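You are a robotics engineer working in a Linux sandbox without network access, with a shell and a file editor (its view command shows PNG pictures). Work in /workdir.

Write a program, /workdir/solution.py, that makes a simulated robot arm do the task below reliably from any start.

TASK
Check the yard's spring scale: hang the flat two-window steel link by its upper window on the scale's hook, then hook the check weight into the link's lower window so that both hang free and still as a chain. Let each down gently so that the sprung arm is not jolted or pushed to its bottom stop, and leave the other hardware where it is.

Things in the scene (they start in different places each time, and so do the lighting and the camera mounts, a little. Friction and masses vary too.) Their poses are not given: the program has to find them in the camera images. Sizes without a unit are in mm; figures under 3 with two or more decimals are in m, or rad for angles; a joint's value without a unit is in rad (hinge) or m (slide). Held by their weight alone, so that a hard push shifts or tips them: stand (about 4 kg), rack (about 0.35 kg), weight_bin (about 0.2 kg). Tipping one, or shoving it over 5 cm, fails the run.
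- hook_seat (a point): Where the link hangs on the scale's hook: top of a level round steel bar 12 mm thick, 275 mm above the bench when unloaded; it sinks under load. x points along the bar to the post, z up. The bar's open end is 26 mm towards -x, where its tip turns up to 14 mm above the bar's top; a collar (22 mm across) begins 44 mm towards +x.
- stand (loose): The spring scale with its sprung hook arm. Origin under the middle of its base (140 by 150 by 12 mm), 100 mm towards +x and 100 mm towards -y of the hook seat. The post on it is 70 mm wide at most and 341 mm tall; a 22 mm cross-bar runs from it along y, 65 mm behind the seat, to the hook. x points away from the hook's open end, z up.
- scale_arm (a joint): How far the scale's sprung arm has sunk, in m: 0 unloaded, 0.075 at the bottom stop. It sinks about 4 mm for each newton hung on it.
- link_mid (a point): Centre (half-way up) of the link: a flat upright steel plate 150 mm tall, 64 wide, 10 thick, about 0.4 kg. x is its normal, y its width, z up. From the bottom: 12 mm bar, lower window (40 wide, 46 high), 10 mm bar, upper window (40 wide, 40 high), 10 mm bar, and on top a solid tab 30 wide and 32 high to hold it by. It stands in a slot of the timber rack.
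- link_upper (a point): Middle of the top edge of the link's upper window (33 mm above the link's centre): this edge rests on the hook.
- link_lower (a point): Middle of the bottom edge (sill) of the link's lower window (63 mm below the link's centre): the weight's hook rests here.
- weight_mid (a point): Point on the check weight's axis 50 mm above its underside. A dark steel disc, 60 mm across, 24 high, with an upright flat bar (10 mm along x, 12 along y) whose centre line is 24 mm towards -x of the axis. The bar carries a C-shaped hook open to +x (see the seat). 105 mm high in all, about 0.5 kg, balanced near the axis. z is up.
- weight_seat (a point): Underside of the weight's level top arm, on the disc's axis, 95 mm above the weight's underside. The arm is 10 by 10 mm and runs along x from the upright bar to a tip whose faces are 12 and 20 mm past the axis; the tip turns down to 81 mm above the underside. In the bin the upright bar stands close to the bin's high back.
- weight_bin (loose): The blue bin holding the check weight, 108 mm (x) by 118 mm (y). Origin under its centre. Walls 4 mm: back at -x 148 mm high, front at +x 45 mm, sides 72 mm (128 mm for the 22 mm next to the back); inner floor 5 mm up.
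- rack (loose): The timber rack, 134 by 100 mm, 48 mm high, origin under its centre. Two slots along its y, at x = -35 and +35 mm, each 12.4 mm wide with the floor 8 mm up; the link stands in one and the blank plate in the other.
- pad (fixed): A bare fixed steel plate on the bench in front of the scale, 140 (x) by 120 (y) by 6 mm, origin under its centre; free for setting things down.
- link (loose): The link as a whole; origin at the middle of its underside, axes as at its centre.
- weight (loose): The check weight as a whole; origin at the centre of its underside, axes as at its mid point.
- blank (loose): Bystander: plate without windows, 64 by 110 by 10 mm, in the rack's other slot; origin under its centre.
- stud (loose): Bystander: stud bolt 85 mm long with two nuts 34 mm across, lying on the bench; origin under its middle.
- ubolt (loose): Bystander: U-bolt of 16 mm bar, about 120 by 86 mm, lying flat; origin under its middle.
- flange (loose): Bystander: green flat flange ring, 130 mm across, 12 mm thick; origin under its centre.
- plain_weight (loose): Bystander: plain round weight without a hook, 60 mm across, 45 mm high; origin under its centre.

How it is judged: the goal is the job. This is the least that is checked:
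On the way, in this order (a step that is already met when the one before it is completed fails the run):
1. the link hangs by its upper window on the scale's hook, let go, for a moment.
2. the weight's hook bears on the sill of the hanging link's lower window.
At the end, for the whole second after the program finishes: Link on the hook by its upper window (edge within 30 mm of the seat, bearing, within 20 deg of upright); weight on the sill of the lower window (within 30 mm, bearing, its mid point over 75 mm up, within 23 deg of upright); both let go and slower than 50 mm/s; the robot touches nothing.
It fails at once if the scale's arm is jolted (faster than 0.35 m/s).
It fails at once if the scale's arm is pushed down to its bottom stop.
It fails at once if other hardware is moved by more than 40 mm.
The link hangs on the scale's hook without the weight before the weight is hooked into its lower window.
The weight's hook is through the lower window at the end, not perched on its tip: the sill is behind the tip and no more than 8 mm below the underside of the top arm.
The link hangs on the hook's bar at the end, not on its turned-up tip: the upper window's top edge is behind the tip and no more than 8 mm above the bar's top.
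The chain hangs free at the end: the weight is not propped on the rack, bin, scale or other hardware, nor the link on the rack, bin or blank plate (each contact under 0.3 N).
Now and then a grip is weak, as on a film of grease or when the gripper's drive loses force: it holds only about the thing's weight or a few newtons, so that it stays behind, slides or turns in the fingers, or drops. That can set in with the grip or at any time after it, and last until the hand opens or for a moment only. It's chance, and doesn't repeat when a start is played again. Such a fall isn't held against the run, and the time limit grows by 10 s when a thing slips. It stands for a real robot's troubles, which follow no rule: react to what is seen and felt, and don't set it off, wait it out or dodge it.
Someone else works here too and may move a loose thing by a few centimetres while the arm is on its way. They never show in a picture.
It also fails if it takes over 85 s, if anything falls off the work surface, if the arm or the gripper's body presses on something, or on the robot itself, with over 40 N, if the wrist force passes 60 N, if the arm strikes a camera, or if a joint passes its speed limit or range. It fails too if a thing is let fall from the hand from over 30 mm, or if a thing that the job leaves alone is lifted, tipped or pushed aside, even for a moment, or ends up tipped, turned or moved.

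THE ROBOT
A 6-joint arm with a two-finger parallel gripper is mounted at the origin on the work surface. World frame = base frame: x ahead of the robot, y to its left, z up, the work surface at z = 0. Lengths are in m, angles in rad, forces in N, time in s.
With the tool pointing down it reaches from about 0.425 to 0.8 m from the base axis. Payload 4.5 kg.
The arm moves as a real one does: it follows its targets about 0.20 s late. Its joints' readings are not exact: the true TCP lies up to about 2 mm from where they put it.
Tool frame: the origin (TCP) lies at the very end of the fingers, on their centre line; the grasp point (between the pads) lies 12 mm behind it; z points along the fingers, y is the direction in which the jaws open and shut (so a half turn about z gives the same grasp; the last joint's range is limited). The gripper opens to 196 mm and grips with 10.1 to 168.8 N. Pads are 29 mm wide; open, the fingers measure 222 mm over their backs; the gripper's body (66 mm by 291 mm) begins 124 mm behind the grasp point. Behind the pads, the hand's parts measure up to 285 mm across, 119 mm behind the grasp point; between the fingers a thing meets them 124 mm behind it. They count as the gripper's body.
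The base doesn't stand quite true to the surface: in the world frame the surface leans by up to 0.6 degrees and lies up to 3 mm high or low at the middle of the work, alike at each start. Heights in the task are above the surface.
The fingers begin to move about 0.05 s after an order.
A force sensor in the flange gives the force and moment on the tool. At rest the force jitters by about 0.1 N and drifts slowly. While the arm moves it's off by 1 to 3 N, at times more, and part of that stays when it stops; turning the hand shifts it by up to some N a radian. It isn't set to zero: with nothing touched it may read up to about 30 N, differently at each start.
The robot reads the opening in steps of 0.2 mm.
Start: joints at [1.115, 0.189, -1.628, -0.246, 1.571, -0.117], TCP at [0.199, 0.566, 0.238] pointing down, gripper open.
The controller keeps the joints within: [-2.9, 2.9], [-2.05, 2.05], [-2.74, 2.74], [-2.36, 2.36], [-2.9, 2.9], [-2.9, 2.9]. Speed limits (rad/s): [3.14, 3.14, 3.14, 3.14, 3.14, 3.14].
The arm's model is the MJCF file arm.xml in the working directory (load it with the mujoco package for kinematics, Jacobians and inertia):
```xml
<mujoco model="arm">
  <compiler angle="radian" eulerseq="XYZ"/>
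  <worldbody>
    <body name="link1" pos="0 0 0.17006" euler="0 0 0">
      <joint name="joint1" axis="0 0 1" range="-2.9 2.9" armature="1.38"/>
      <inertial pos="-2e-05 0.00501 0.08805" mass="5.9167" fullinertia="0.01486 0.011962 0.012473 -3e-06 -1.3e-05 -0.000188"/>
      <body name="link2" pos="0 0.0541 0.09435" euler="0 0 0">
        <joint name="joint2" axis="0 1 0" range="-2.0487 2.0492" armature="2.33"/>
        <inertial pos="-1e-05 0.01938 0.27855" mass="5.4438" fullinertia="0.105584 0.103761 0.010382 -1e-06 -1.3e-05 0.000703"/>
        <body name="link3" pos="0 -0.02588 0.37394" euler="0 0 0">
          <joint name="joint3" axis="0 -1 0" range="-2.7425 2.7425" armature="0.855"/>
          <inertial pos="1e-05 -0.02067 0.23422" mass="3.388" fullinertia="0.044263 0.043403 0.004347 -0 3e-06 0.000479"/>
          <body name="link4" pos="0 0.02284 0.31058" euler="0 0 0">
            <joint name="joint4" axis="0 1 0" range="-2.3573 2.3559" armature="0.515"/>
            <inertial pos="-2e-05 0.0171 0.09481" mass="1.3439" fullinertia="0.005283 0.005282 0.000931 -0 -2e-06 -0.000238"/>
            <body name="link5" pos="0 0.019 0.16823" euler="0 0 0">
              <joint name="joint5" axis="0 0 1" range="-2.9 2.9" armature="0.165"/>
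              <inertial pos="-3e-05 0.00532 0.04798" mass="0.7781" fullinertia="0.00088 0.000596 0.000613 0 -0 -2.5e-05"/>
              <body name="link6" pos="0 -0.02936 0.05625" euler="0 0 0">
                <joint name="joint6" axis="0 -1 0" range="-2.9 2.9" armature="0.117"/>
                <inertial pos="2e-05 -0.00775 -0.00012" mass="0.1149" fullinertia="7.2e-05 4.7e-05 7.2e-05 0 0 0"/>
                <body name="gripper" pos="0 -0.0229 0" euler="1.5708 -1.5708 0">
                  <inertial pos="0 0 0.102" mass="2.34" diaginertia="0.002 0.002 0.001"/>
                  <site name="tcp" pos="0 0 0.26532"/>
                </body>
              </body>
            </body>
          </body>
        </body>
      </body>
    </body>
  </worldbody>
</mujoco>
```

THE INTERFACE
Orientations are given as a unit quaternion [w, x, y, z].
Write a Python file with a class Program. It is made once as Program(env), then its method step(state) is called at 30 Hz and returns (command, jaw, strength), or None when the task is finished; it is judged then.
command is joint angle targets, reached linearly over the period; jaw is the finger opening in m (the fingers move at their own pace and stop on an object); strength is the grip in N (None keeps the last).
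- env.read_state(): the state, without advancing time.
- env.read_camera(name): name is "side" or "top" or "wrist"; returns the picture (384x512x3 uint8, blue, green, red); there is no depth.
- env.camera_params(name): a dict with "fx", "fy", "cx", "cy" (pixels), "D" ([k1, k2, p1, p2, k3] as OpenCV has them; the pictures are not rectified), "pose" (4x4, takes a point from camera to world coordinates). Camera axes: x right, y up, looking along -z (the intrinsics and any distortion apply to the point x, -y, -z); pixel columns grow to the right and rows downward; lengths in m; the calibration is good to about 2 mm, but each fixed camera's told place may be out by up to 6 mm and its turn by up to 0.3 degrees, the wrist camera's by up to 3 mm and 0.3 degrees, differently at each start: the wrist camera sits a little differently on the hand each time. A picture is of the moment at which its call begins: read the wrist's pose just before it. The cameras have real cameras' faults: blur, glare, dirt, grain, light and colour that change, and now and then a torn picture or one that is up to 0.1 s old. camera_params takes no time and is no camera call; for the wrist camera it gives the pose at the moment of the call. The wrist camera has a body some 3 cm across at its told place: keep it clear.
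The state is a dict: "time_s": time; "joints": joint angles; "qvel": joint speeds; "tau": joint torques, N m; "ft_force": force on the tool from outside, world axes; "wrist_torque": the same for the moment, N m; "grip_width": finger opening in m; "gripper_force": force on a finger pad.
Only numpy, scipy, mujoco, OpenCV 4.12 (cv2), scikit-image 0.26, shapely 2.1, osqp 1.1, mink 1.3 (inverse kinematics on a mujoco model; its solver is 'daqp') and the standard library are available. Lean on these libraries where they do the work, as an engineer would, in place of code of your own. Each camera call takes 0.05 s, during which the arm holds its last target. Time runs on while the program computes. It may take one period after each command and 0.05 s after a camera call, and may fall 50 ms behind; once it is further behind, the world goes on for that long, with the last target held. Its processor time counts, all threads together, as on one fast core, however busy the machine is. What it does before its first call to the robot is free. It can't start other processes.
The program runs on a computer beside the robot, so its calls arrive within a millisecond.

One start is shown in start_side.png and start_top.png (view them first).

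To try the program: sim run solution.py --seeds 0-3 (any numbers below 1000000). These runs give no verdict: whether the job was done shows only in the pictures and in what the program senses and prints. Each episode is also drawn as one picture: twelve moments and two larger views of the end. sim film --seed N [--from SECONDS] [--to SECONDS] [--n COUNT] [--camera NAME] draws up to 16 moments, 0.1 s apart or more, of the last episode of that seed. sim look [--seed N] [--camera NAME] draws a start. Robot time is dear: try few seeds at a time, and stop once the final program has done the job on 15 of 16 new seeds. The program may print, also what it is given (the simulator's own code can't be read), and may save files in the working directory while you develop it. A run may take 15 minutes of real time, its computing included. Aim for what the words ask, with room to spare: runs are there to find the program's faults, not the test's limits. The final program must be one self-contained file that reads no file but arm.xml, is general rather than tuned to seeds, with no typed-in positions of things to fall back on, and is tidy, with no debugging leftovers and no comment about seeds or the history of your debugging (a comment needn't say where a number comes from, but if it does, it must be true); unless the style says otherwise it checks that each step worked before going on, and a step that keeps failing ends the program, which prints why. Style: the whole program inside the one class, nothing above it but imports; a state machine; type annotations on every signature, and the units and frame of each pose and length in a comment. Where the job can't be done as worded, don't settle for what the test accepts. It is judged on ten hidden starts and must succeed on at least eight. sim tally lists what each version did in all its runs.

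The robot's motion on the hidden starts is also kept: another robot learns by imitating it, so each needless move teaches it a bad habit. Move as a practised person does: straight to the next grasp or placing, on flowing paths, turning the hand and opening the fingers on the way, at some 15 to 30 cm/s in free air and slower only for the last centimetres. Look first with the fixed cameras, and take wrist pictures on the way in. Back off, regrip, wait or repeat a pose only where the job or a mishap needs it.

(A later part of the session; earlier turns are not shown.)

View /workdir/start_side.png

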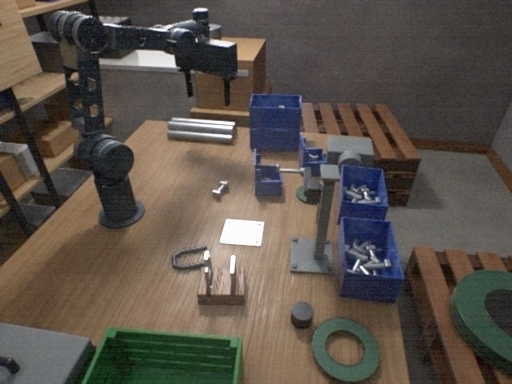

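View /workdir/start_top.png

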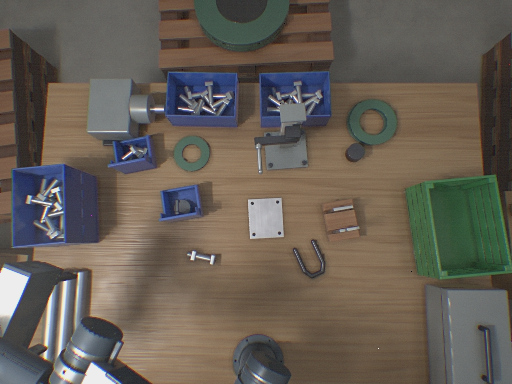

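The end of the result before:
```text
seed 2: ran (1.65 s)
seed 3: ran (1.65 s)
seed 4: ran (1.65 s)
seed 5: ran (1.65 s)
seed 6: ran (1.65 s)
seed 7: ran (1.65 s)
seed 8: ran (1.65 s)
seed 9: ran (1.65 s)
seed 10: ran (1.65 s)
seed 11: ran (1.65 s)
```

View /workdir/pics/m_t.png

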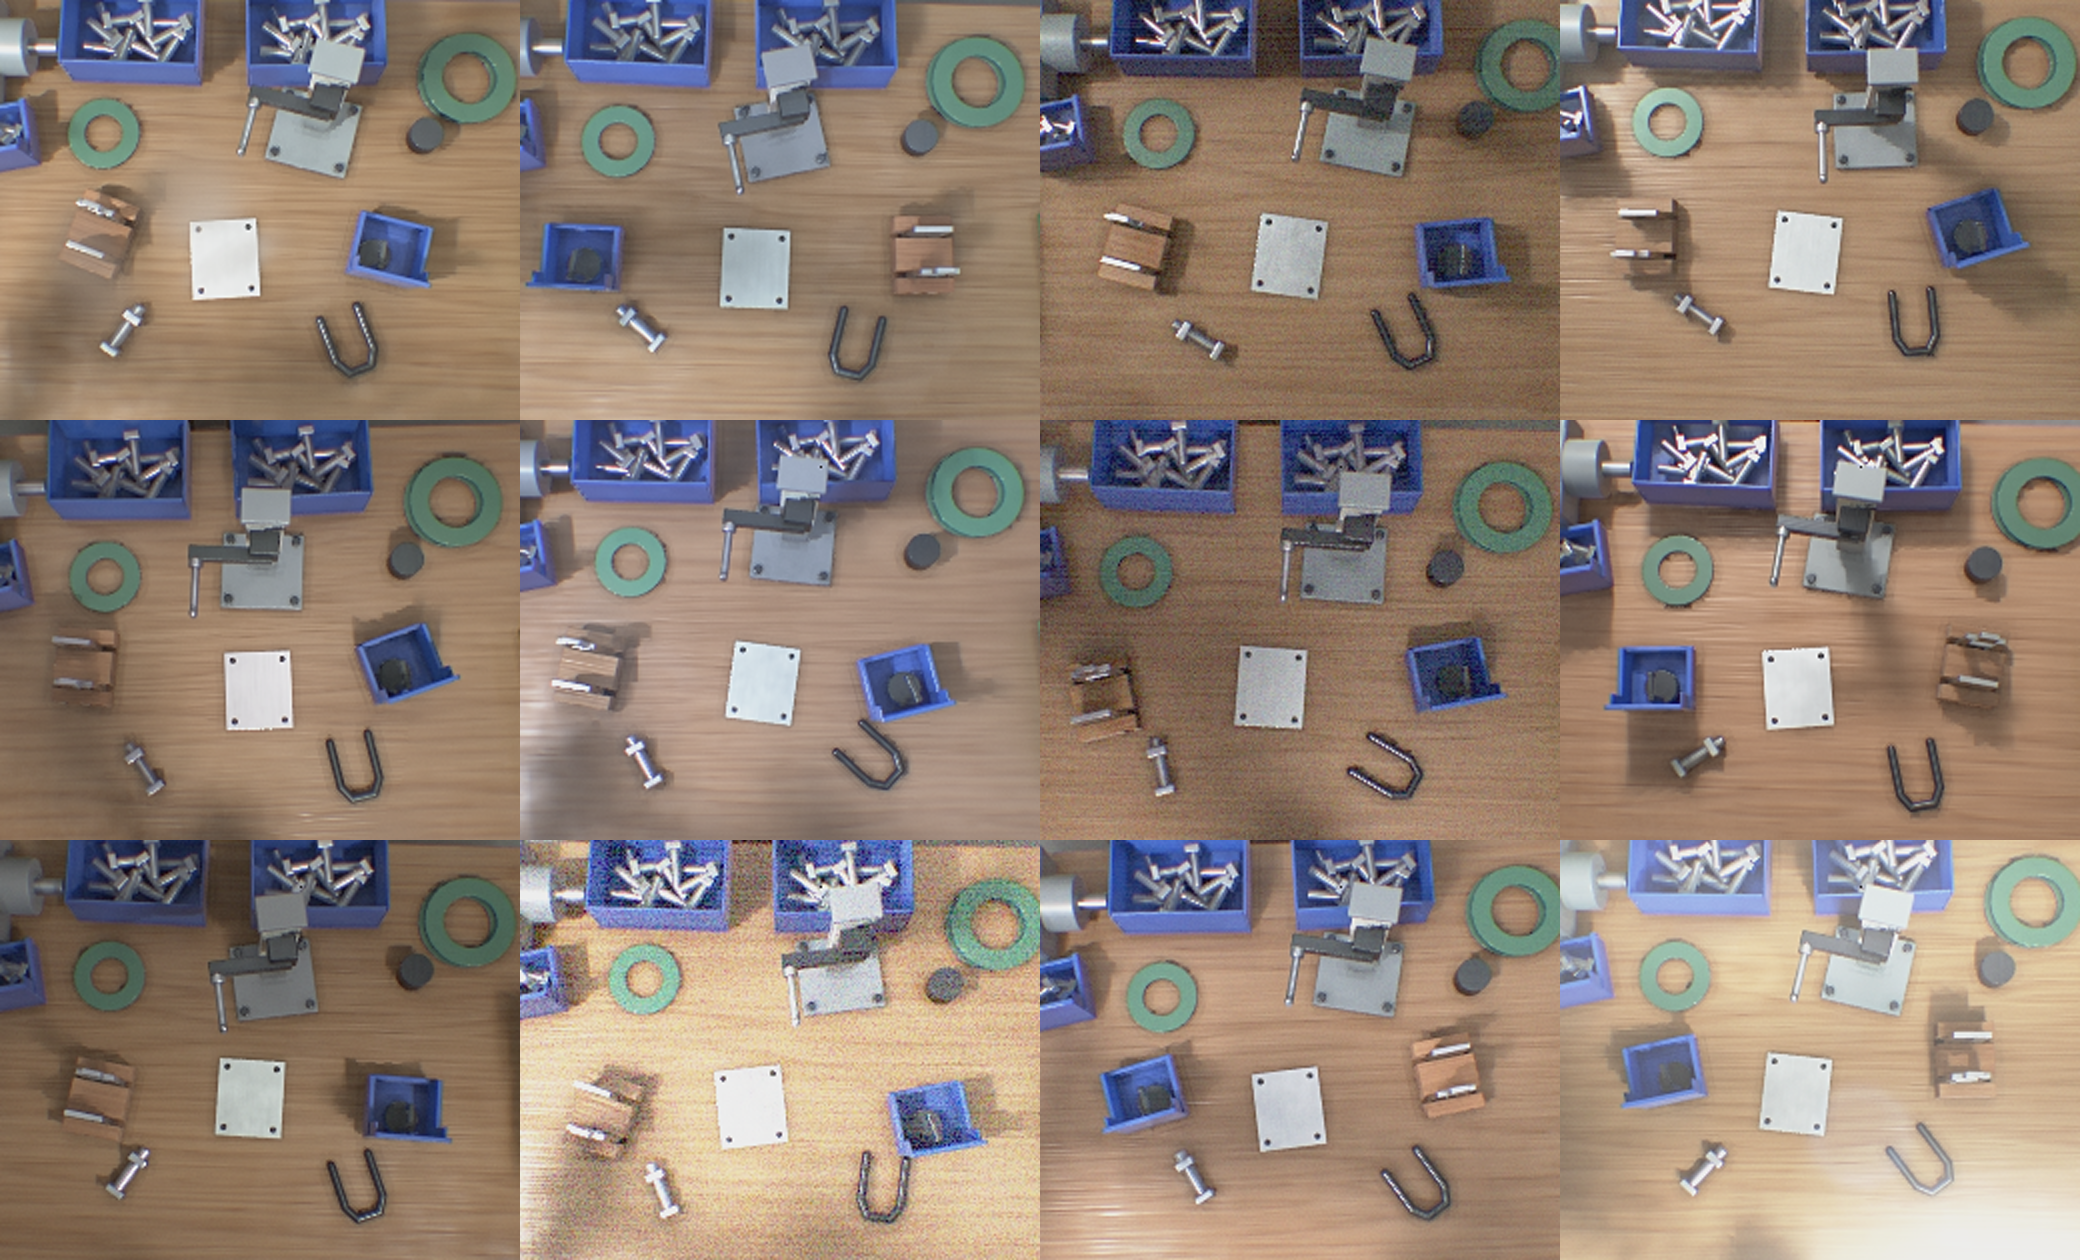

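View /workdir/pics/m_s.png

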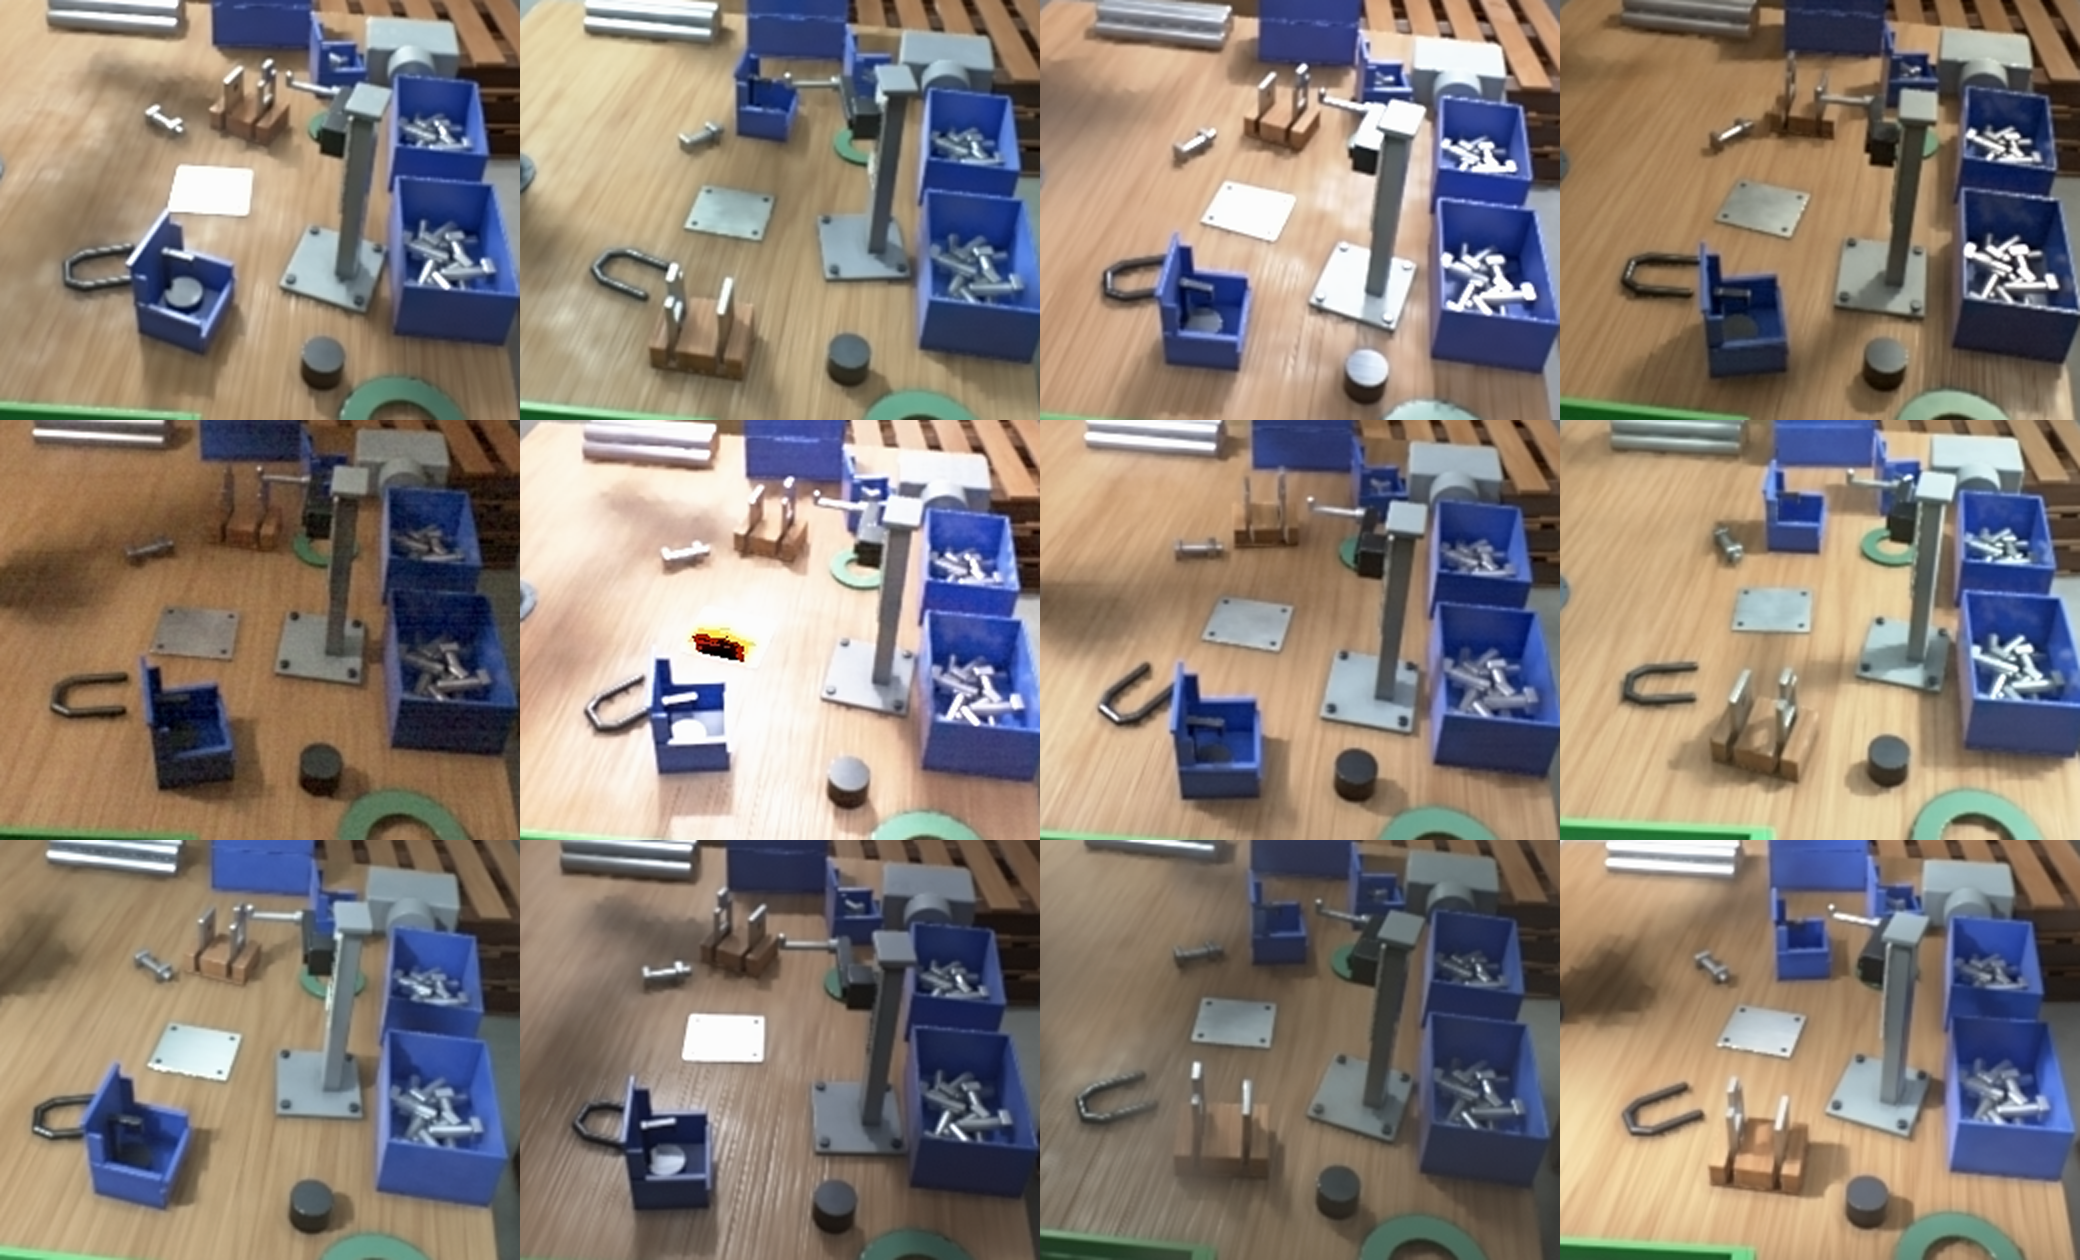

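```bash
cd /workdir; cat > dev/kin.py <<'E'
import numpy as np, mujoco, mink
from scipy.spatial.transform import Rotation as Ro
m=mujoco.MjModel.from_xml_path('/workdir/arm.xml'); cfg=mink.Configuration(m)
task=mink.FrameTask('tcp','site',1.0,0.3,lm_damping=1e-4)
Q0=np.array([1.115,0.189,-1.628,-0.246,1.571,-0.117])
def fk(q):
    cfg.update(q); return cfg.get_transform_frame_to_world('tcp','site').as_matrix()
def ik(T,q,n=4):
    cfg.update(q); task.set_target(mink.SE3.from_matrix(T))
    for _ in range(n): cfg.integrate_inplace(mink.solve_ik(cfg,[task],1.0,'daqp',1e-8),1.0)
    return cfg.q
def tool(p,yaw,tilt):
    T=np.eye(4);T[:3,3]=p;T[:3,:3]=Ro.from_euler('ZY',[yaw,-tilt]).as_matrix()@D;return T
R=fk(Q0)[:3,:3]; D=np.diag([1,-1,-1.]) if R[1,0]>0 else np.diag([-1,1,-1.])
if __name__=='__main__':
    import pickle,time
    np.set_printoptions(precision=4,suppress=True)
    d=pickle.load(open('data/p0_0.pkl','rb'));T=fk(d['st']['joints']);print(T,D);print(np.linalg.inv(T)@d['wrist_p']['pose'])
    for x,z in((.5,.07),(.53,.07),(.56,.07),(.6,.07),(.6,.16),(.68,.12),(.75,.31),(.7,.38)):
      for t in(0,25,30,35,40):
        T=tool([x,0,z],0,np.radians(t));q=ik(T,np.array([0,.3,-2,-.9,1.57,0]),40);print(x,z,t,q,np.abs(fk(q)-T).max().round(4))
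    t=time.time();ik(T,q,100);print((time.time()-t)/100)
E
python dev/kin.py
cat > dev/bp.py <<'E'
import pickle,numpy as np
def bp(p,u,v,z):
    d=p['pose'][:3,:3]@np.array([(u-p['cx'])/p['fx'],-(v-p['cy'])/p['fy'],-1]);o=p['pose'][:3,3];return (o+d*(z-o[2])/d[2]).round(3)
for k,pts in {0:[(225,259,.006),(245,140,.275),(95,207,.15),(376,255,.03)],1:[(235,268,.006),(217,178,.275),(420,271,.15),(65,265,.03)],3:[(246,252,.006),(262,168,.275)]}.items():
    p=pickle.load(open(f'data/p0_{k}.pkl','rb'))['top_p']
    print(k,[bp(p,130+u/2,80+v/2,z) for u,v,z in pts])
E
python dev/bp.py
```

```text
[[ 0.3323  0.9432 -0.0007  0.1992]
 [ 0.9432 -0.3323 -0.0014  0.5655]
 [-0.0016 -0.0002 -1.      0.2377]
 [ 0.      0.      0.      1.    ]] [[ 1.  0.  0.]
 [ 0. -1.  0.]
 [ 0.  0. -1.]]
[[-0.0003  0.9761  0.2174  0.079 ]
 [ 1.      0.0005 -0.001  -0.0025]
 [-0.0011  0.2174 -0.9761 -0.2451]
 [ 0.      0.      0.      1.    ]]
0.5 0.07 0 [-0.1406  0.2071 -2.2611 -0.8974  1.5708 -0.1406] 0.0
0.5 0.07 25 [-0.1927  0.6206 -2.7238 -2.2028  1.6518 -0.1751] 0.0
0.5 0.07 30 [-0.2028  0.7092 -2.7407 -2.3573  1.6691 -0.1799] 0.0317
0.5 0.07 35 [-0.2117  0.6973 -2.7314 -2.3573  1.6852 -0.1861] 0.0844
0.5 0.07 40 [-0.2234  0.6855 -2.7227 -2.3573  1.7047 -0.1953] 0.1331
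0.53 0.07 0 [-0.1326  0.2714 -2.1679 -0.8685  1.5708 -0.1326] 0.0
0.53 0.07 25 [-0.178   0.5964 -2.6242 -2.08    1.6457 -0.1616] 0.0
0.53 0.07 30 [-0.1892  0.7562 -2.6633 -2.3573  1.6645 -0.165 ] 0.0062
0.53 0.07 35 [-0.1959  0.7472 -2.6514 -2.3573  1.6783 -0.1691] 0.0602
0.53 0.07 40 [-0.2046  0.7385 -2.6399 -2.3573  1.6945 -0.1752] 0.1101
0.56 0.07 0 [-0.1254  0.3339 -2.0714 -0.8345  1.5708 -0.1254] 0.0
0.56 0.07 25 [-0.1653  0.5929 -2.5258 -1.9791  1.6404 -0.1501] 0.0
0.56 0.07 30 [-0.1755  0.7415 -2.5705 -2.2581  1.6582 -0.1524] 0.0
0.56 0.07 35 [-0.1828  0.7963 -2.5712 -2.3573  1.6727 -0.1547] 0.0349
0.56 0.07 40 [-0.1893  0.7904 -2.557  -2.3573  1.6865 -0.1586] 0.0858
0.6 0.07 0 [-0.117   0.4159 -1.937  -0.7821  1.5708 -0.117 ] 0.0
0.6 0.07 25 [-0.151   0.6076 -2.3946 -1.8634  1.6344 -0.137 ] 0.0
0.6 0.07 30 [-0.1595  0.7248 -2.4404 -2.1125  1.6503 -0.1384] 0.0
0.6 0.07 35 [-0.1685  0.8609 -2.4632 -2.3573  1.6671 -0.1384] 0.0001
0.6 0.07 40 [-0.1729  0.8585 -2.4455 -2.3573  1.6783 -0.1403] 0.052
0.6 0.16 0 [-0.117   0.2657 -1.8006 -0.4954  1.5708 -0.117 ] 0.0
0.6 0.16 25 [-0.151   0.2794 -2.3452 -1.4858  1.6344 -0.137 ] 0.0
0.6 0.16 30 [-0.1595  0.3586 -2.4232 -1.7291  1.6503 -0.1384] 0.0
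0.6 0.16 35 [-0.1685  0.4701 -2.4843 -1.9878  1.6671 -0.1384] 0.0
0.6 0.16 40 [-0.1779  0.61   -2.5242 -2.2537  1.6848 -0.1369] 0.0
0.68 0.12 0 [-0.1032  0.5081 -1.5798 -0.5171  1.5708 -0.1032] 0.0
0.68 0.12 25 [-0.1287  0.5318 -2.1135 -1.5076  1.6251 -0.1168] 0.0
0.68 0.12 30 [-0.1348  0.5976 -2.1777 -1.7242  1.6381 -0.1169] 0.0
0.68 0.12 35 [-0.1412  0.6836 -2.2233 -1.9423  1.6516 -0.1159] 0.0
0.68 0.12 40 [-0.1478  0.7859 -2.248  -2.1558  1.6656 -0.1135] 0.0
0.75 0.31 0 [-0.0935  0.62   -0.7602  0.1906  1.5708 -0.0936] 0.0
0.75 0.31 25 [-0.114   0.3258 -1.6251 -0.8139  1.6189 -0.1034] 0.0
0.75 0.31 30 [-0.1188  0.3213 -1.7383 -1.0093  1.6301 -0.103 ] 0.0
0.75 0.31 35 [-0.1237  0.335  -1.8364 -1.2078  1.6416 -0.1015] 0.0
0.75 0.31 40 [-0.1287  0.3675 -1.9186 -1.4093  1.6534 -0.0988] 0.0
0.7 0.38 0 [-0.1003  0.5017 -0.7232  0.3459  1.5708 -0.1003] 0.0
0.7 0.38 25 [-0.1241  0.1427 -1.6258 -0.6311  1.6231 -0.1126] 0.0
0.7 0.38 30 [-0.1298  0.1213 -1.7506 -0.821   1.6356 -0.1126] 0.0
0.7 0.38 35 [-0.1357  0.1172 -1.8629 -1.0158  1.6485 -0.1114] 0.0
0.7 0.38 40 [-0.1418  0.132  -1.9622 -1.2166  1.6617 -0.1089] 0.0
0.00011326313018798828
0 [array([0.49 , 0.031, 0.006]), array([ 0.646, -0.008,  0.275]), array([0.562, 0.236, 0.15 ]), array([ 0.498, -0.237,  0.03 ])]
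1 [array([ 0.477, -0.   ,  0.006]), array([0.589, 0.026, 0.275]), array([ 0.468, -0.294,  0.15 ]), array([0.476, 0.294, 0.03 ])]
3 [array([ 0.476, -0.01 ,  0.006]), array([ 0.589, -0.038,  0.275])]
```

```bash
cd /workdir; cat > dev/probe1.py <<'E'
import numpy as np, pickle
exec(open('/workdir/dev/kin.py').read().split("if __name__")[0])
class Program:
    def __init__(s, env): s.env=env; s.g=s.run(); s.log=[]; s.pics=[]
    def step(s, st):
        s.st=st; c=next(s.g,None); s.log.append((st,c))
        if c is None: pickle.dump((s.pics,s.log),open('/workdir/data/p1.pkl','wb'))
        return c
    def run(s):
        q=Q0.copy(); r=np.radians
        for p,yaw,tilt,jaw,T in [((.55,.25,.28),-.3,0,.07,1.8),((.562,.236,.19),-.3,0,.06,.7),((.55,.15,.36),-.2,0,.03,1.),((.59,0,.33),-.2,0,.03,.8),((.63,-.005,.31),-.2,0,.03,.5),((.60,0.04,.36),-.2,35,.1,1.),((.63,0.04,.36),-1.5,40,.1,1.4),
                                 ((.5,-.2,.28),-.25,0,.05,1.8),((.498,-.237,.19),-.25,0,.05,.7),((.5,-.2,.2),-1.8,30,.12,1.6),((.5,-.1,.22),0,10,.012,1.6),((.49,.03,.05),0,20,.012,1.5)]:
            q1=ik(tool(p,yaw,r(tilt)),q,40); n=int(T*30)
            for i in range(1,n+1):
                u=i/n; yield q+(q1-q)*(3*u*u-2*u**3),jaw,20
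            q=q1
            for i in range(12): yield q,jaw,20
            s.pics.append((s.env.read_state(),s.env.camera_params('wrist'),s.env.read_camera('wrist')))
        s.pics.append((s.env.read_state(),s.env.camera_params('side'),s.env.read_camera('side')))
E
sim run dev/probe1.py --seeds 0
python - <<'E'
import pickle,cv2,numpy as np
P,L=pickle.load(open('/workdir/data/p1.pkl','rb'))
I=[p[2] for p in P]; I=I[:10]+I[11:]
cv2.imwrite('/workdir/pics/a.png',np.vstack([np.hstack(I[i:i+4]) for i in (0,4,8)]))
E
```

View /workdir/pics/a.png

```text
seed 0: ran (21.15 s)
  peaks (forces smoothed over 0.04 s; joint_speed as a share of its limit): {'wrist_N': 2.24, 'joint_speed': 0.57}
seed 0 drawn, picture: /workdir/pics/film_13_0.png
1 run
```

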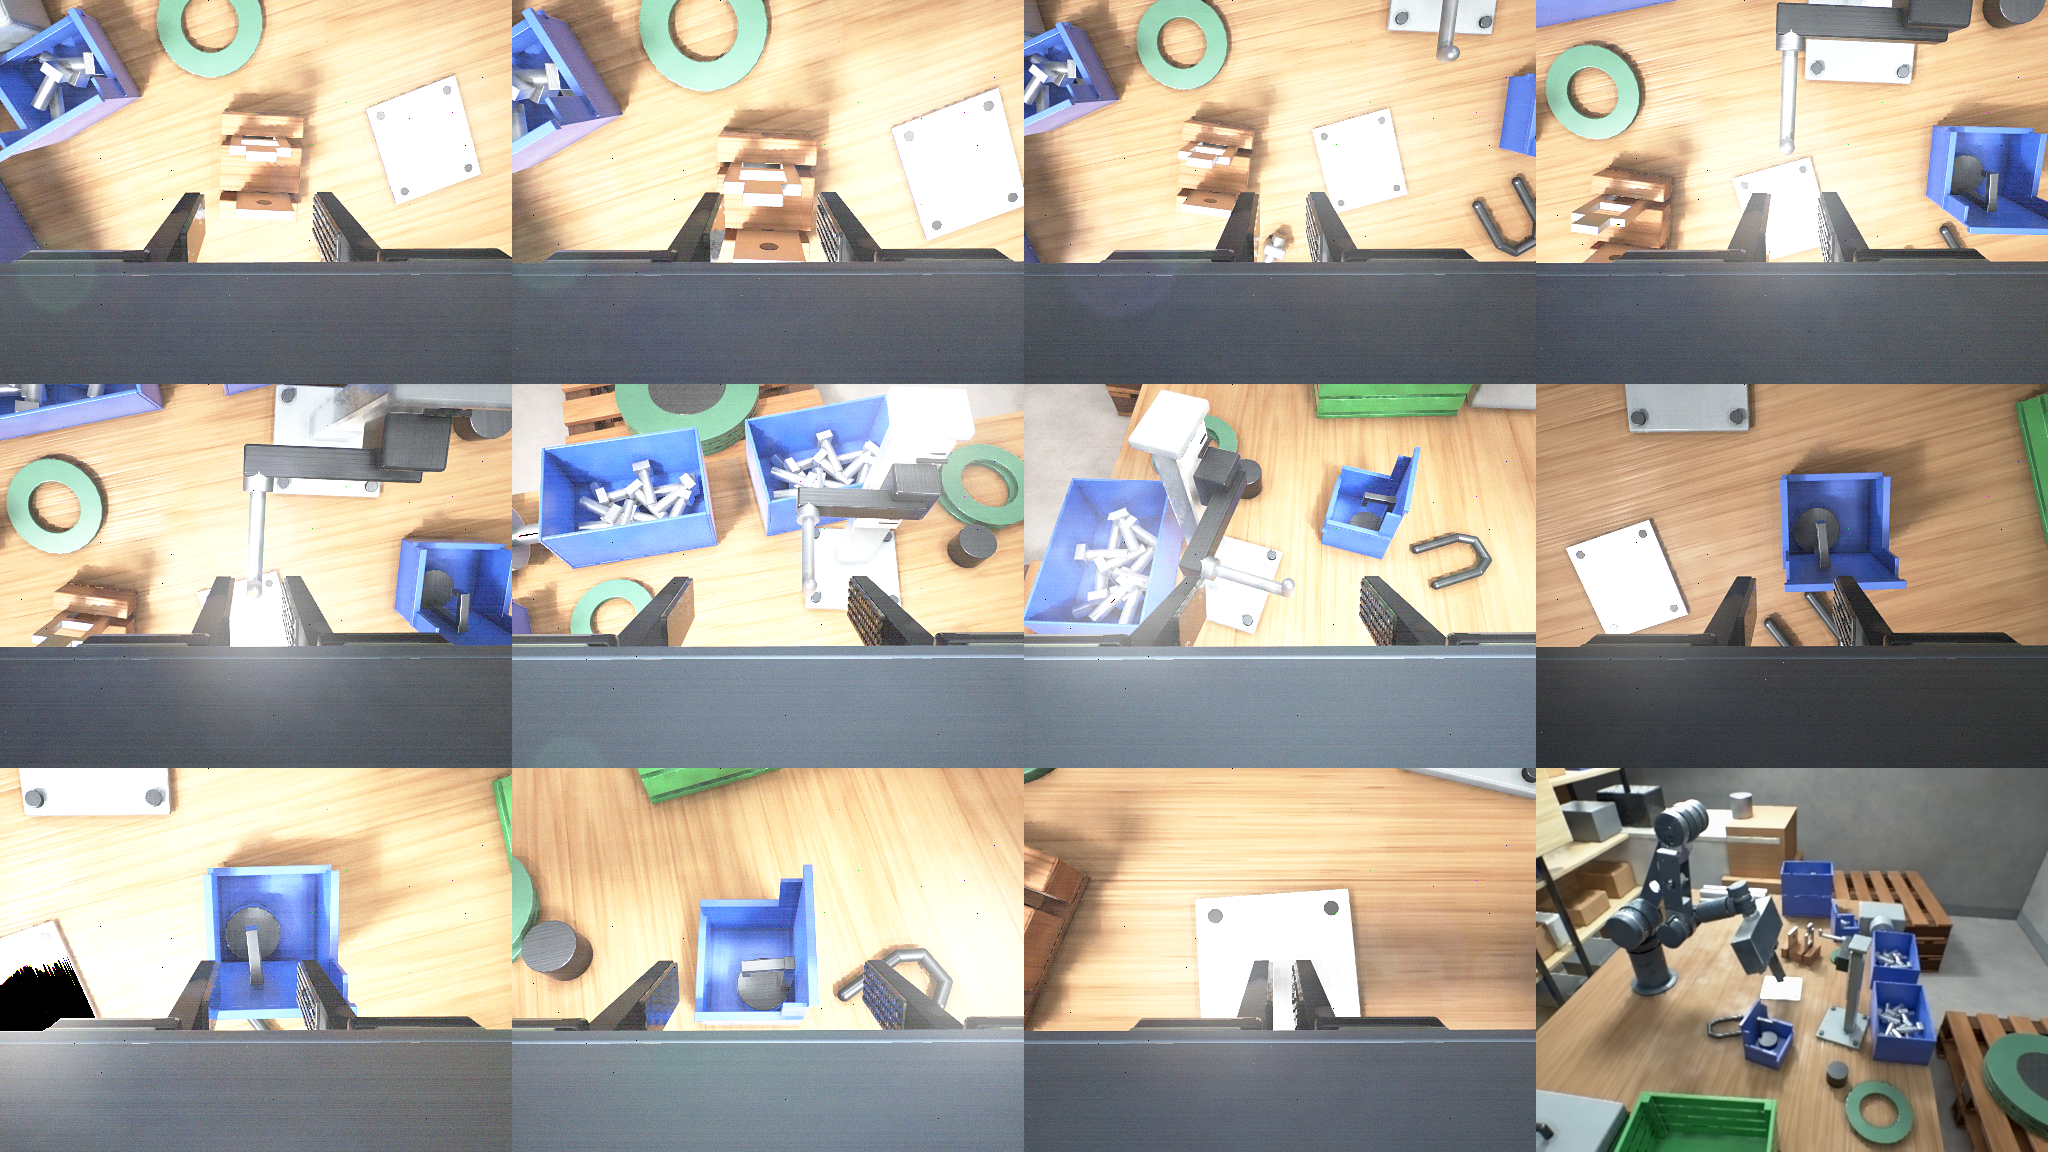

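```bash
cd /workdir; cat > dev/z.py <<'E'
import pickle,cv2,numpy as np
P,L=pickle.load(open('/workdir/data/p1.pkl','rb'))
def crop(i,x,y,w=220,h=160,k=3): return cv2.resize(P[i][2][y:y+h,x:x+w],None,fx=k,fy=k,interpolation=cv2.INTER_CUBIC)
I=[crop(0,150,90),crop(1,150,110),crop(4,235,0),crop(4,150,90),crop(5,260,0),crop(6,80,0),crop(6,100,100),crop(8,160,90),crop(9,150,100)]
cv2.imwrite('/workdir/pics/a.png',np.vstack([np.hstack(I[i:i+3]) for i in (0,3,6)]))
import sys; sys.path.insert(0,'dev'); from kin import *
np.set_printoptions(precision=4,suppress=True,linewidth=200)
for st,c in L[36:110:2]: print(round(st['time_s'],3),fk(c[0])[:3,3],fk(st['joints'])[:3,3],st['ft_force'].round(2),st['wrist_torque'].round(3),round(st['grip_width'],4))
for st,_,_ in P: print(st['ft_force'].round(2),st['wrist_torque'].round(3),st['grip_width'])
print([round(s['grip_width'],3) for s,c in L[:50]])
E
python dev/z.py
```

View /workdir/pics/a.png

```text
1.2 [0.4928 0.3487 0.2701] [0.4399 0.4126 0.2622] [ 9.18  2.33 -8.17] [-0.011 -0.321 -0.078] 0.0701
1.267 [0.5055 0.3301 0.2721] [0.4573 0.3935 0.2644] [ 7.76  0.83 -7.63] [-0.064 -0.35  -0.077] 0.0701
1.333 [0.5167 0.3126 0.2739] [0.4734 0.3743 0.2666] [ 7.19  0.14 -7.9 ] [-0.082 -0.358 -0.085] 0.0701
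1.4 [0.5262 0.2965 0.2755] [0.488  0.3553 0.2687] [ 8.83  0.92 -7.94] [-0.113 -0.355 -0.094] 0.0701
1.467 [0.534  0.2823 0.2769] [0.501  0.3368 0.2706] [ 8.92 -1.52 -7.63] [-0.172 -0.346 -0.071] 0.0701
1.533 [0.5403 0.2702 0.2781] [0.5125 0.3194 0.2724] [ 7.75 -1.62 -7.96] [-0.192 -0.334 -0.073] 0.0701
1.6 [0.545  0.2606 0.279 ] [0.5223 0.3032 0.274 ] [ 9.24 -1.72 -7.6 ] [-0.244 -0.37  -0.107] 0.0701
1.667 [0.5482 0.2539 0.2796] [0.5305 0.2887 0.2755] [ 9.4  -3.74 -7.29] [-0.262 -0.324 -0.09 ] 0.0701
1.733 [0.5498 0.2504 0.28  ] [0.5372 0.2763 0.2767] [10.05 -3.51 -7.62] [-0.313 -0.363 -0.097] 0.0701
1.8 [0.55 0.25 0.28] [0.5422 0.2663 0.2776] [ 8.8  -4.68 -7.74] [-0.379 -0.371 -0.096] 0.0701
1.867 [0.55 0.25 0.28] [0.5457 0.2592 0.2785] [ 9.22 -4.46 -7.66] [-0.345 -0.334 -0.095] 0.0701
1.933 [0.55 0.25 0.28] [0.5477 0.2549 0.2791] [ 9.3  -4.16 -7.06] [-0.296 -0.306 -0.087] 0.0701
2.0 [0.55 0.25 0.28] [0.5488 0.2526 0.2794] [ 8.38 -4.02 -7.69] [-0.262 -0.26  -0.08 ] 0.0701
2.067 [0.55 0.25 0.28] [0.5493 0.2514 0.2797] [ 8.32 -4.1  -8.26] [-0.203 -0.237 -0.074] 0.0701
2.133 [0.55 0.25 0.28] [0.5496 0.2508 0.2798] [ 8.12 -3.35 -8.17] [-0.183 -0.246 -0.098] 0.0701
2.2 [0.5502 0.2499 0.2794] [0.5497 0.2505 0.2798] [ 7.82 -3.16 -8.03] [-0.174 -0.249 -0.092] 0.0701
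2.317 [0.5513 0.2494 0.2749] [0.5498 0.2503 0.2799] [ 7.81 -3.03 -7.86] [-0.171 -0.228 -0.094] 0.0692
2.383 [0.5532 0.2485 0.2669] [0.55   0.2501 0.2799] [ 7.42 -3.2  -7.9 ] [-0.168 -0.174 -0.069] 0.0627
2.45 [0.5554 0.2471 0.2563] [0.5508 0.25   0.279 ] [ 7.47 -2.83 -5.65] [-0.185 -0.196 -0.091] 0.0606
2.517 [0.5575 0.2454 0.2441] [0.5522 0.2495 0.275 ] [ 7.81 -3.83 -5.08] [-0.178 -0.219 -0.089] 0.0601
2.583 [0.5593 0.2434 0.2313] [0.5538 0.2486 0.2674] [ 8.48 -3.32 -5.81] [-0.168 -0.248 -0.085] 0.06
2.65 [0.5607 0.2414 0.2187] [0.5555 0.2473 0.2578] [ 8.52 -3.72 -6.46] [-0.178 -0.249 -0.068] 0.06
2.717 [0.5615 0.2394 0.2075] [0.5574 0.2458 0.2468] [ 8.46 -2.16 -7.48] [-0.163 -0.25  -0.076] 0.06
2.783 [0.5619 0.2376 0.1983] [0.559  0.2439 0.235 ] [ 9.64 -3.61 -8.52] [-0.189 -0.279 -0.083] 0.06
2.85 [0.562  0.2364 0.1922] [0.5603 0.242  0.2233] [ 8.66 -4.82 -7.17] [-0.213 -0.279 -0.091] 0.06
2.917 [0.562 0.236 0.19 ] [0.561  0.2401 0.2126] [ 9.25 -3.43 -8.29] [-0.175 -0.281 -0.089] 0.06
2.983 [0.562 0.236 0.19 ] [0.5614 0.2385 0.2038] [ 8.35 -4.4  -8.39] [-0.202 -0.264 -0.092] 0.06
3.05 [0.562 0.236 0.19 ] [0.5615 0.2373 0.1977] [ 9.18 -4.55 -8.54] [-0.226 -0.284 -0.09 ] 0.06
3.117 [0.562 0.236 0.19 ] [0.5617 0.2367 0.1942] [ 8.68 -4.2  -8.37] [-0.21  -0.263 -0.074] 0.06
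3.183 [0.562 0.236 0.19 ] [0.5619 0.2364 0.1925] [ 8.31 -4.39 -7.67] [-0.222 -0.251 -0.089] 0.06
3.25 [0.562 0.236 0.19 ] [0.5621 0.2363 0.1916] [ 8.55 -4.19 -6.62] [-0.193 -0.272 -0.084] 0.06
3.317 [0.562 0.236 0.19 ] [0.5621 0.2362 0.1911] [ 8.22 -4.13 -6.98] [-0.197 -0.246 -0.071] 0.06
3.433 [0.5624 0.235  0.1921] [0.5621 0.2361 0.1906] [ 7.91 -3.93 -7.01] [-0.199 -0.235 -0.084] 0.06
3.5 [0.5636 0.2322 0.1981] [0.5621 0.2361 0.1904] [ 7.83 -3.23 -6.77] [-0.162 -0.207 -0.077] 0.0551
3.567 [0.5652 0.2278 0.2074] [0.5621 0.2355 0.1905] [ 7.88 -3.39 -7.81] [-0.116 -0.244 -0.098] 0.043
3.633 [0.5668 0.222  0.2194] [0.5622 0.2339 0.1924] [  7.64  -3.46 -10.81] [-0.136 -0.218 -0.095] 0.0333
3.7 [0.5681 0.215  0.2336] [0.5632 0.2312 0.1981] [ 8.15 -3.17 -9.58] [-0.107 -0.238 -0.081] 0.0307
[ 7.82 -3.16 -8.03] [-0.174 -0.249 -0.092] 0.070056
[ 8.16 -4.03 -6.51] [-0.192 -0.235 -0.085] 0.059975999999999995
[ 8.54 -2.87 -8.21] [-0.186 -0.257 -0.083] 0.030071999999999998
[ 8.19 -2.72 -7.35] [-0.157 -0.25  -0.077] 0.030071999999999998
[ 7.63 -2.51 -7.31] [-0.169 -0.238 -0.077] 0.030071999999999998
[ 7.63 -2.84 -2.76] [ 0.192  1.376 -0.098] 0.09996
[ 3.05 -9.33 -2.83] [ 1.547  0.075 -0.032] 0.09996
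[ 9.08 -3.06 -7.17] [-0.174 -0.283 -0.096] 0.050064
[ 8.72 -3.79 -7.29] [-0.201 -0.265 -0.083] 0.050064
[ 1.4  -9.82 -4.29] [ 1.099 -0.317 -0.016] 0.11995199999999999
[ 7.92 -1.11 -6.28] [-0.103  0.235 -0.07 ] 0.011928
[ 8.39 -1.75 -4.4 ] [-0.105  0.725 -0.09 ] 0.011928
[ 8.62 -1.29 -4.21] [-0.093  0.711 -0.096] 0.011928
[0.197, 0.197, 0.196, 0.192, 0.186, 0.179, 0.172, 0.165, 0.158, 0.151, 0.143, 0.136, 0.129, 0.121, 0.114, 0.106, 0.099, 0.091, 0.084, 0.077, 0.074, 0.072, 0.071, 0.07, 0.07, 0.07, 0.07, 0.07, 0.07, 0.07, 0.07, 0.07, 0.07, 0.07, 0.07, 0.07, 0.07, 0.07, 0.07, 0.07, 0.07, 0.07, 0.07, 0.07, 0.07, 0.07, 0.07, 0.07, 0.07, 0.07]
```

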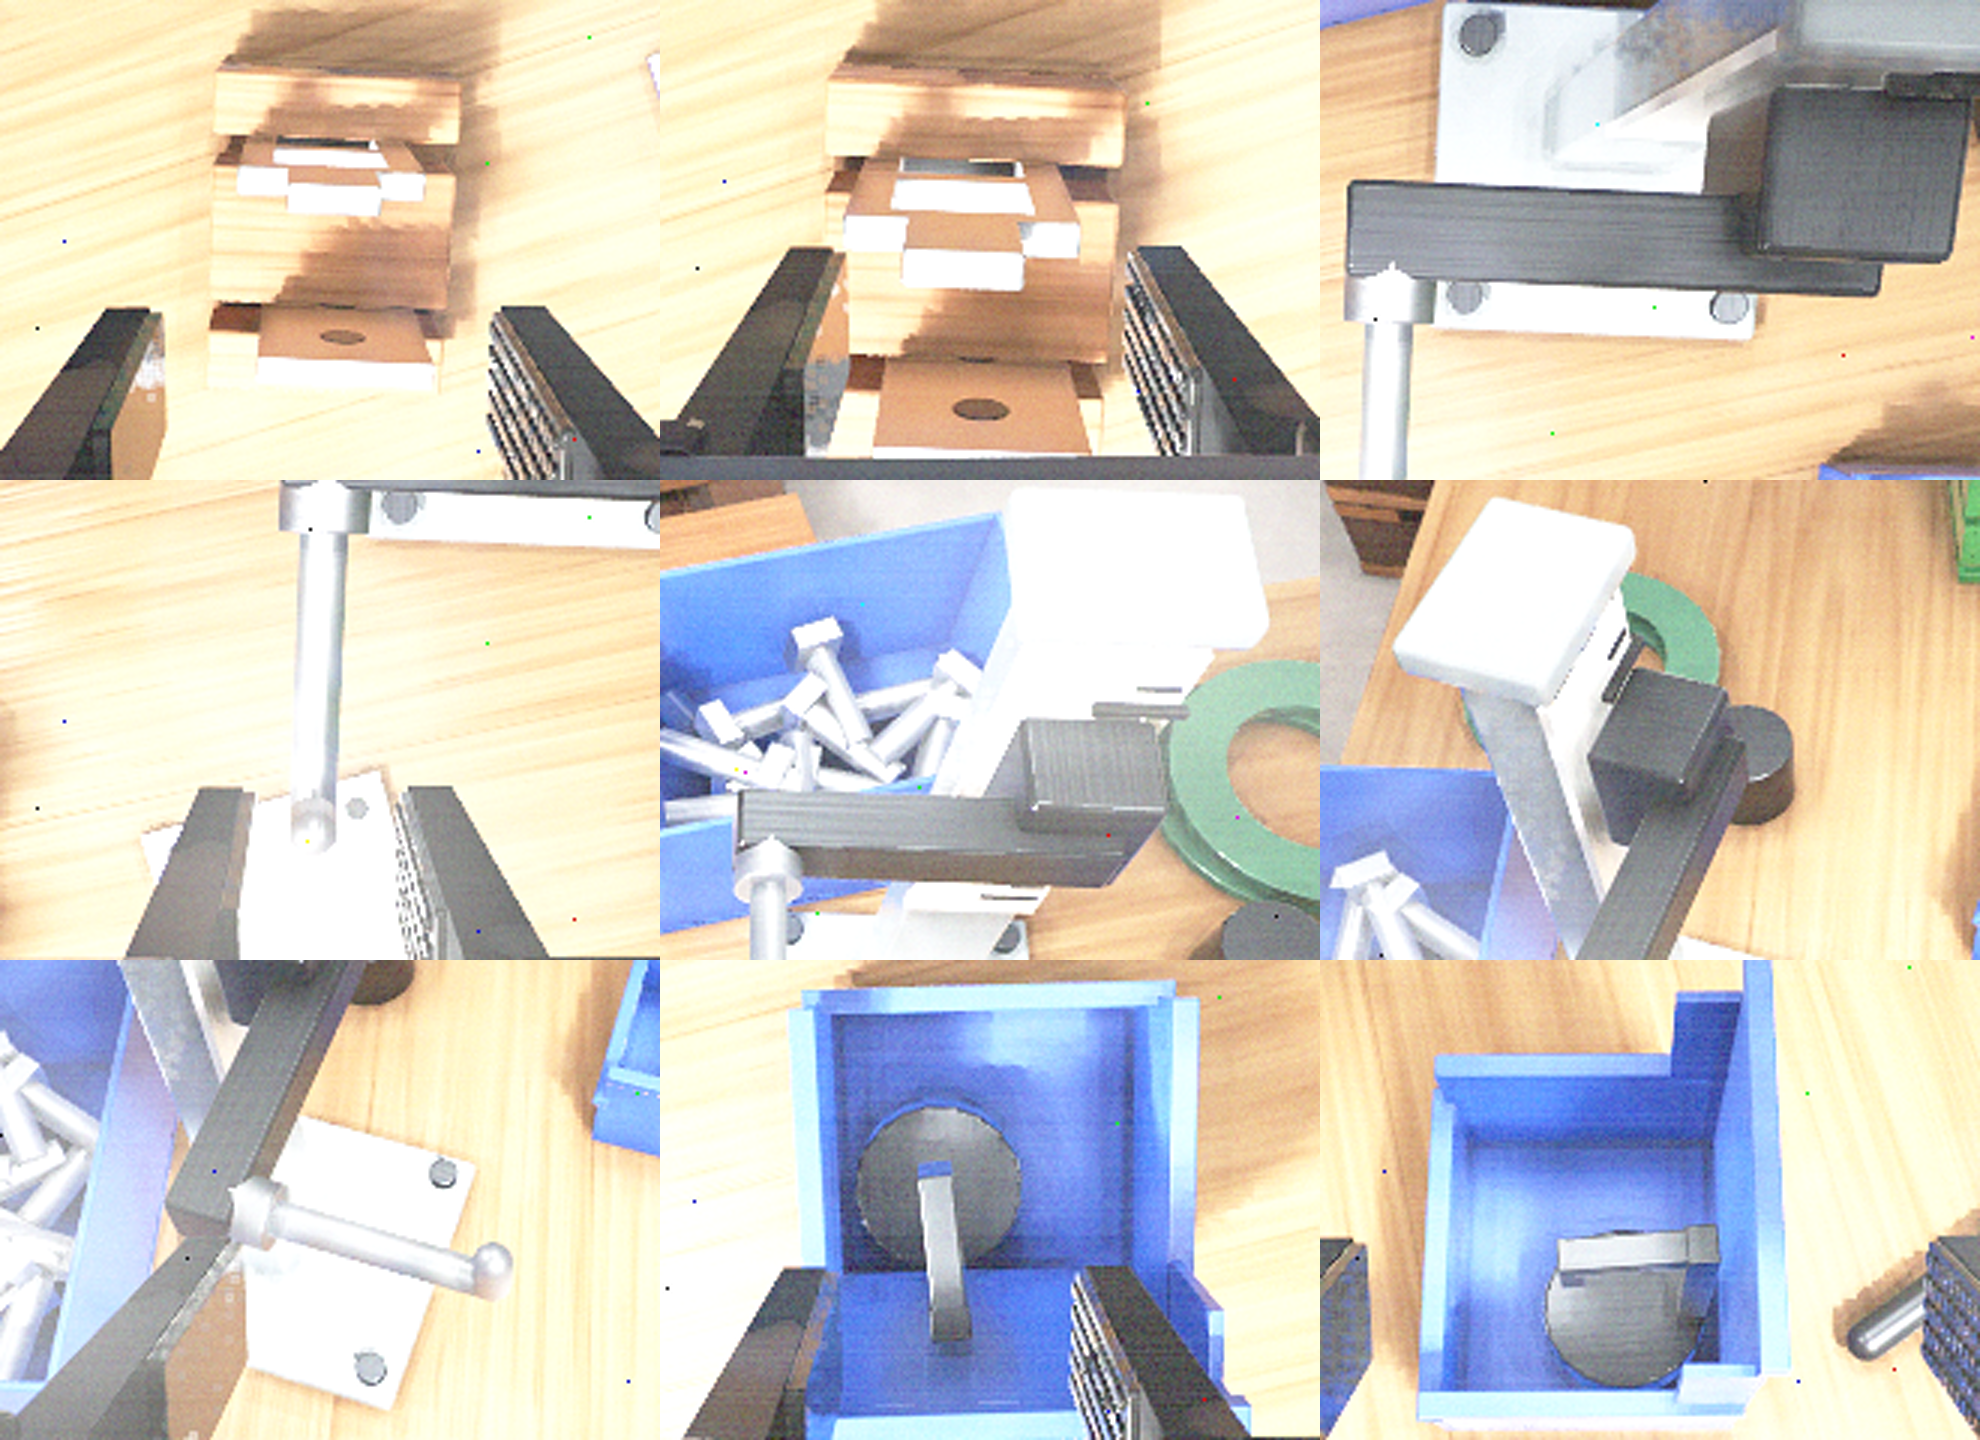

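```bash
cd /workdir; cat > dev/tri.py <<'E'
import pickle,cv2,numpy as np,sys
sys.path.insert(0,'dev'); from kin import *
np.set_printoptions(precision=1,suppress=True,linewidth=200)
P,L=pickle.load(open('/workdir/data/p1.pkl','rb'))
C=[(0,150,90),(1,150,110),(4,235,0),(4,150,90),(5,260,0),(6,80,0),(6,100,100),(8,160,90),(9,150,100)]
def ray(X,Y):
    i,x,y=C[int(Y//480)*3+int(X//660)];u=x+(X%660+.5)/3-.5;v=y+(Y%480+.5)/3-.5;p=P[i][1]
    d=p['pose'][:3,:3]@np.array([(u-p['cx'])/p['fx'],-(v-p['cy'])/p['fy'],-1]);return p['pose'][:3,3],d/np.linalg.norm(d)
def tri(*px):
    A=0;b=0
    for p in px:
        o,d=ray(*p);M=np.eye(3)-np.outer(d,d);A=A+M;b=b+M@o
    return np.linalg.solve(A,b)
def atz(p,z): o,d=ray(*p); return o+d*(z-o[2])/d[2]
pts={'xbar far-left top':tri((1349,182),(739,790),(168,1206)),'xbar near-left':tri((1348,274),(736,846),(226,1222)),'xbar near-right':tri((1881,294),(1135,853),(1747,742)),
'car far-left':tri((1772,87),(1026,719),(1591,750)),'car near-left':tri((1757,255),(1030,806),(1689,783)),'car near-right':tri((1952,261),(1165,811),(1728,688)),
'cap near-left':tri((1030,622),(1541,683)),'cap near-right':tri((1270,628),(1635,530)),'cap far-left':tri((1008,490),(1395,648)),'cap far-right':tri((1243,497),(1493,497)),
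'tip ball':tri((313,828),(492,1263)),'collar front':tri((324,525),(262,1217)),'base near-right':tri((1754,338),(477,1163)),'base near-left':tri((1436,330),(390,1408)),'bolt':tri((1730,307),(443,1172)),'bolt2':tri((1466,298),(371,1368))}
y=pts['xbar near-left']-pts['xbar near-right'];yaw=np.arctan2(-y[0],y[1]);R=Ro.from_euler('z',yaw).as_matrix();print(yaw)
o=(pts['xbar far-left top']+pts['xbar near-left'])/2;o=o-R[:,0]*.065;o=o+R[:,1]*((pts['tip ball']-o)@R[:,1]);o[2]=0;print(o*1000)
for k,v in pts.items():print(k,R.T@(v-o)*1000)
print('bin')
b={'front out L':atz((803,991),.045),'front out R':atz((1175,981),.045),'front in L':atz((833,1012),.045),'side L out':atz((789,1009),.072),'side L in':atz((813,1009),.072),'side R out':atz((1198,998),.072),'side R in':atz((1175,998),.072),'back in L':atz((832,1415),.148),'back in R':atz((1250,1403),.148),'stepR out':atz((1223,1311),.128),
'v9 back in':atz((1757,1368),.148),'v9 back out':atz((1791,1370),.148),
'arm tip':tri((936,1177),(1559,1254)),'arm back':tri((951,1338),(1718,1242)),'disc':tri((939,1186),(1626,1310))}
y=b['front out L']-b['front out R'];yaw=np.arctan2(-y[0],y[1]);R=Ro.from_euler('z',yaw).as_matrix();o=(b['front out L']+b['front out R'])/2-R[:,0]*.054;o[2]=0
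for k,v in b.items():print(k,R.T@(v-o)*1000)
print('finger')
T=fk(P[4][0]['joints'])
for p in[(200,788),(243,788),(254,792),(397,790),(408,787),(451,787),(130,958),(549,958)]:
    o,d=ray(*p);o=T[:3,:3].T@(o-T[:3,3]);d=T[:3,:3].T@d;print((o-d*o[2]/d[2])*1000,(o+d*(.0145-o[0])/d[0])*1000)
E
python dev/tri.py
```

```text
-0.2354338888290996
[650.7  -8.1   0. ]
xbar far-left top [ 75.1   9.7 276.4]
xbar near-left [ 54.9   9.9 276.7]
xbar near-right [  54.9 -115.2  276.2]
car far-left [ 96.4 -81.  291.6]
car near-left [ 61.8 -79.5 292.2]
car near-right [  62.6 -121.7  291.9]
cap near-left [ 99.  -70.3 333.8]
cap near-right [  96.5 -137.2  335.9]
cap far-left [142.7 -65.8 339.5]
cap far-right [ 146.5 -138.   335.2]
tip ball [-26.6   0.  281.1]
collar front [ 46.6   0.7 268.7]
base near-right [  28.8 -175.1    1.4]
base near-left [ 28.4 -25.4  -2.7]
bolt [  43.4 -158.7   12.3]
bolt2 [ 43.4 -38.3  11.1]
bin
front out L [54.  60.8 45. ]
front out R [ 54.  -60.8  45. ]
front in L [47.  51.3 45. ]
side L out [49.5 62.3 72. ]
side L in [49.3 55.  72. ]
side R out [ 49.5 -62.6  72. ]
side R in [ 49.7 -55.6  72. ]
back in L [-51.9  47.1 148. ]
back in R [-51.5 -61.9 148. ]
stepR out [-32.6 -59.1 128. ]
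v9 back in [-50.4  61.2 148. ]
v9 back out [-59.1  61.7 148. ]
arm tip [  3.   19.2 104.5]
arm back [-45.3  16.  105.6]
disc [-17.3  18.9  15.4]
finger
[ 12.  -25.9   0. ] [ 14.5 -25.1  -9.1]
[ 12.  -16.7   0. ] [ 14.5 -16.1  -9.2]
[ 11.1 -14.3   0. ] [ 14.5 -13.7 -12.3]
[11.5 16.6  0. ] [ 14.5  15.8 -10.8]
[12.2 19.   0. ] [14.5 18.2 -8.5]
[12.2 28.3  0. ] [14.5 27.2 -8.5]
[-27.3 -42.4   0. ] [ 14.5 -26.7 -96.4]
[-27.4  51.2   0. ] [ 14.5  30.1 -96.5]
```

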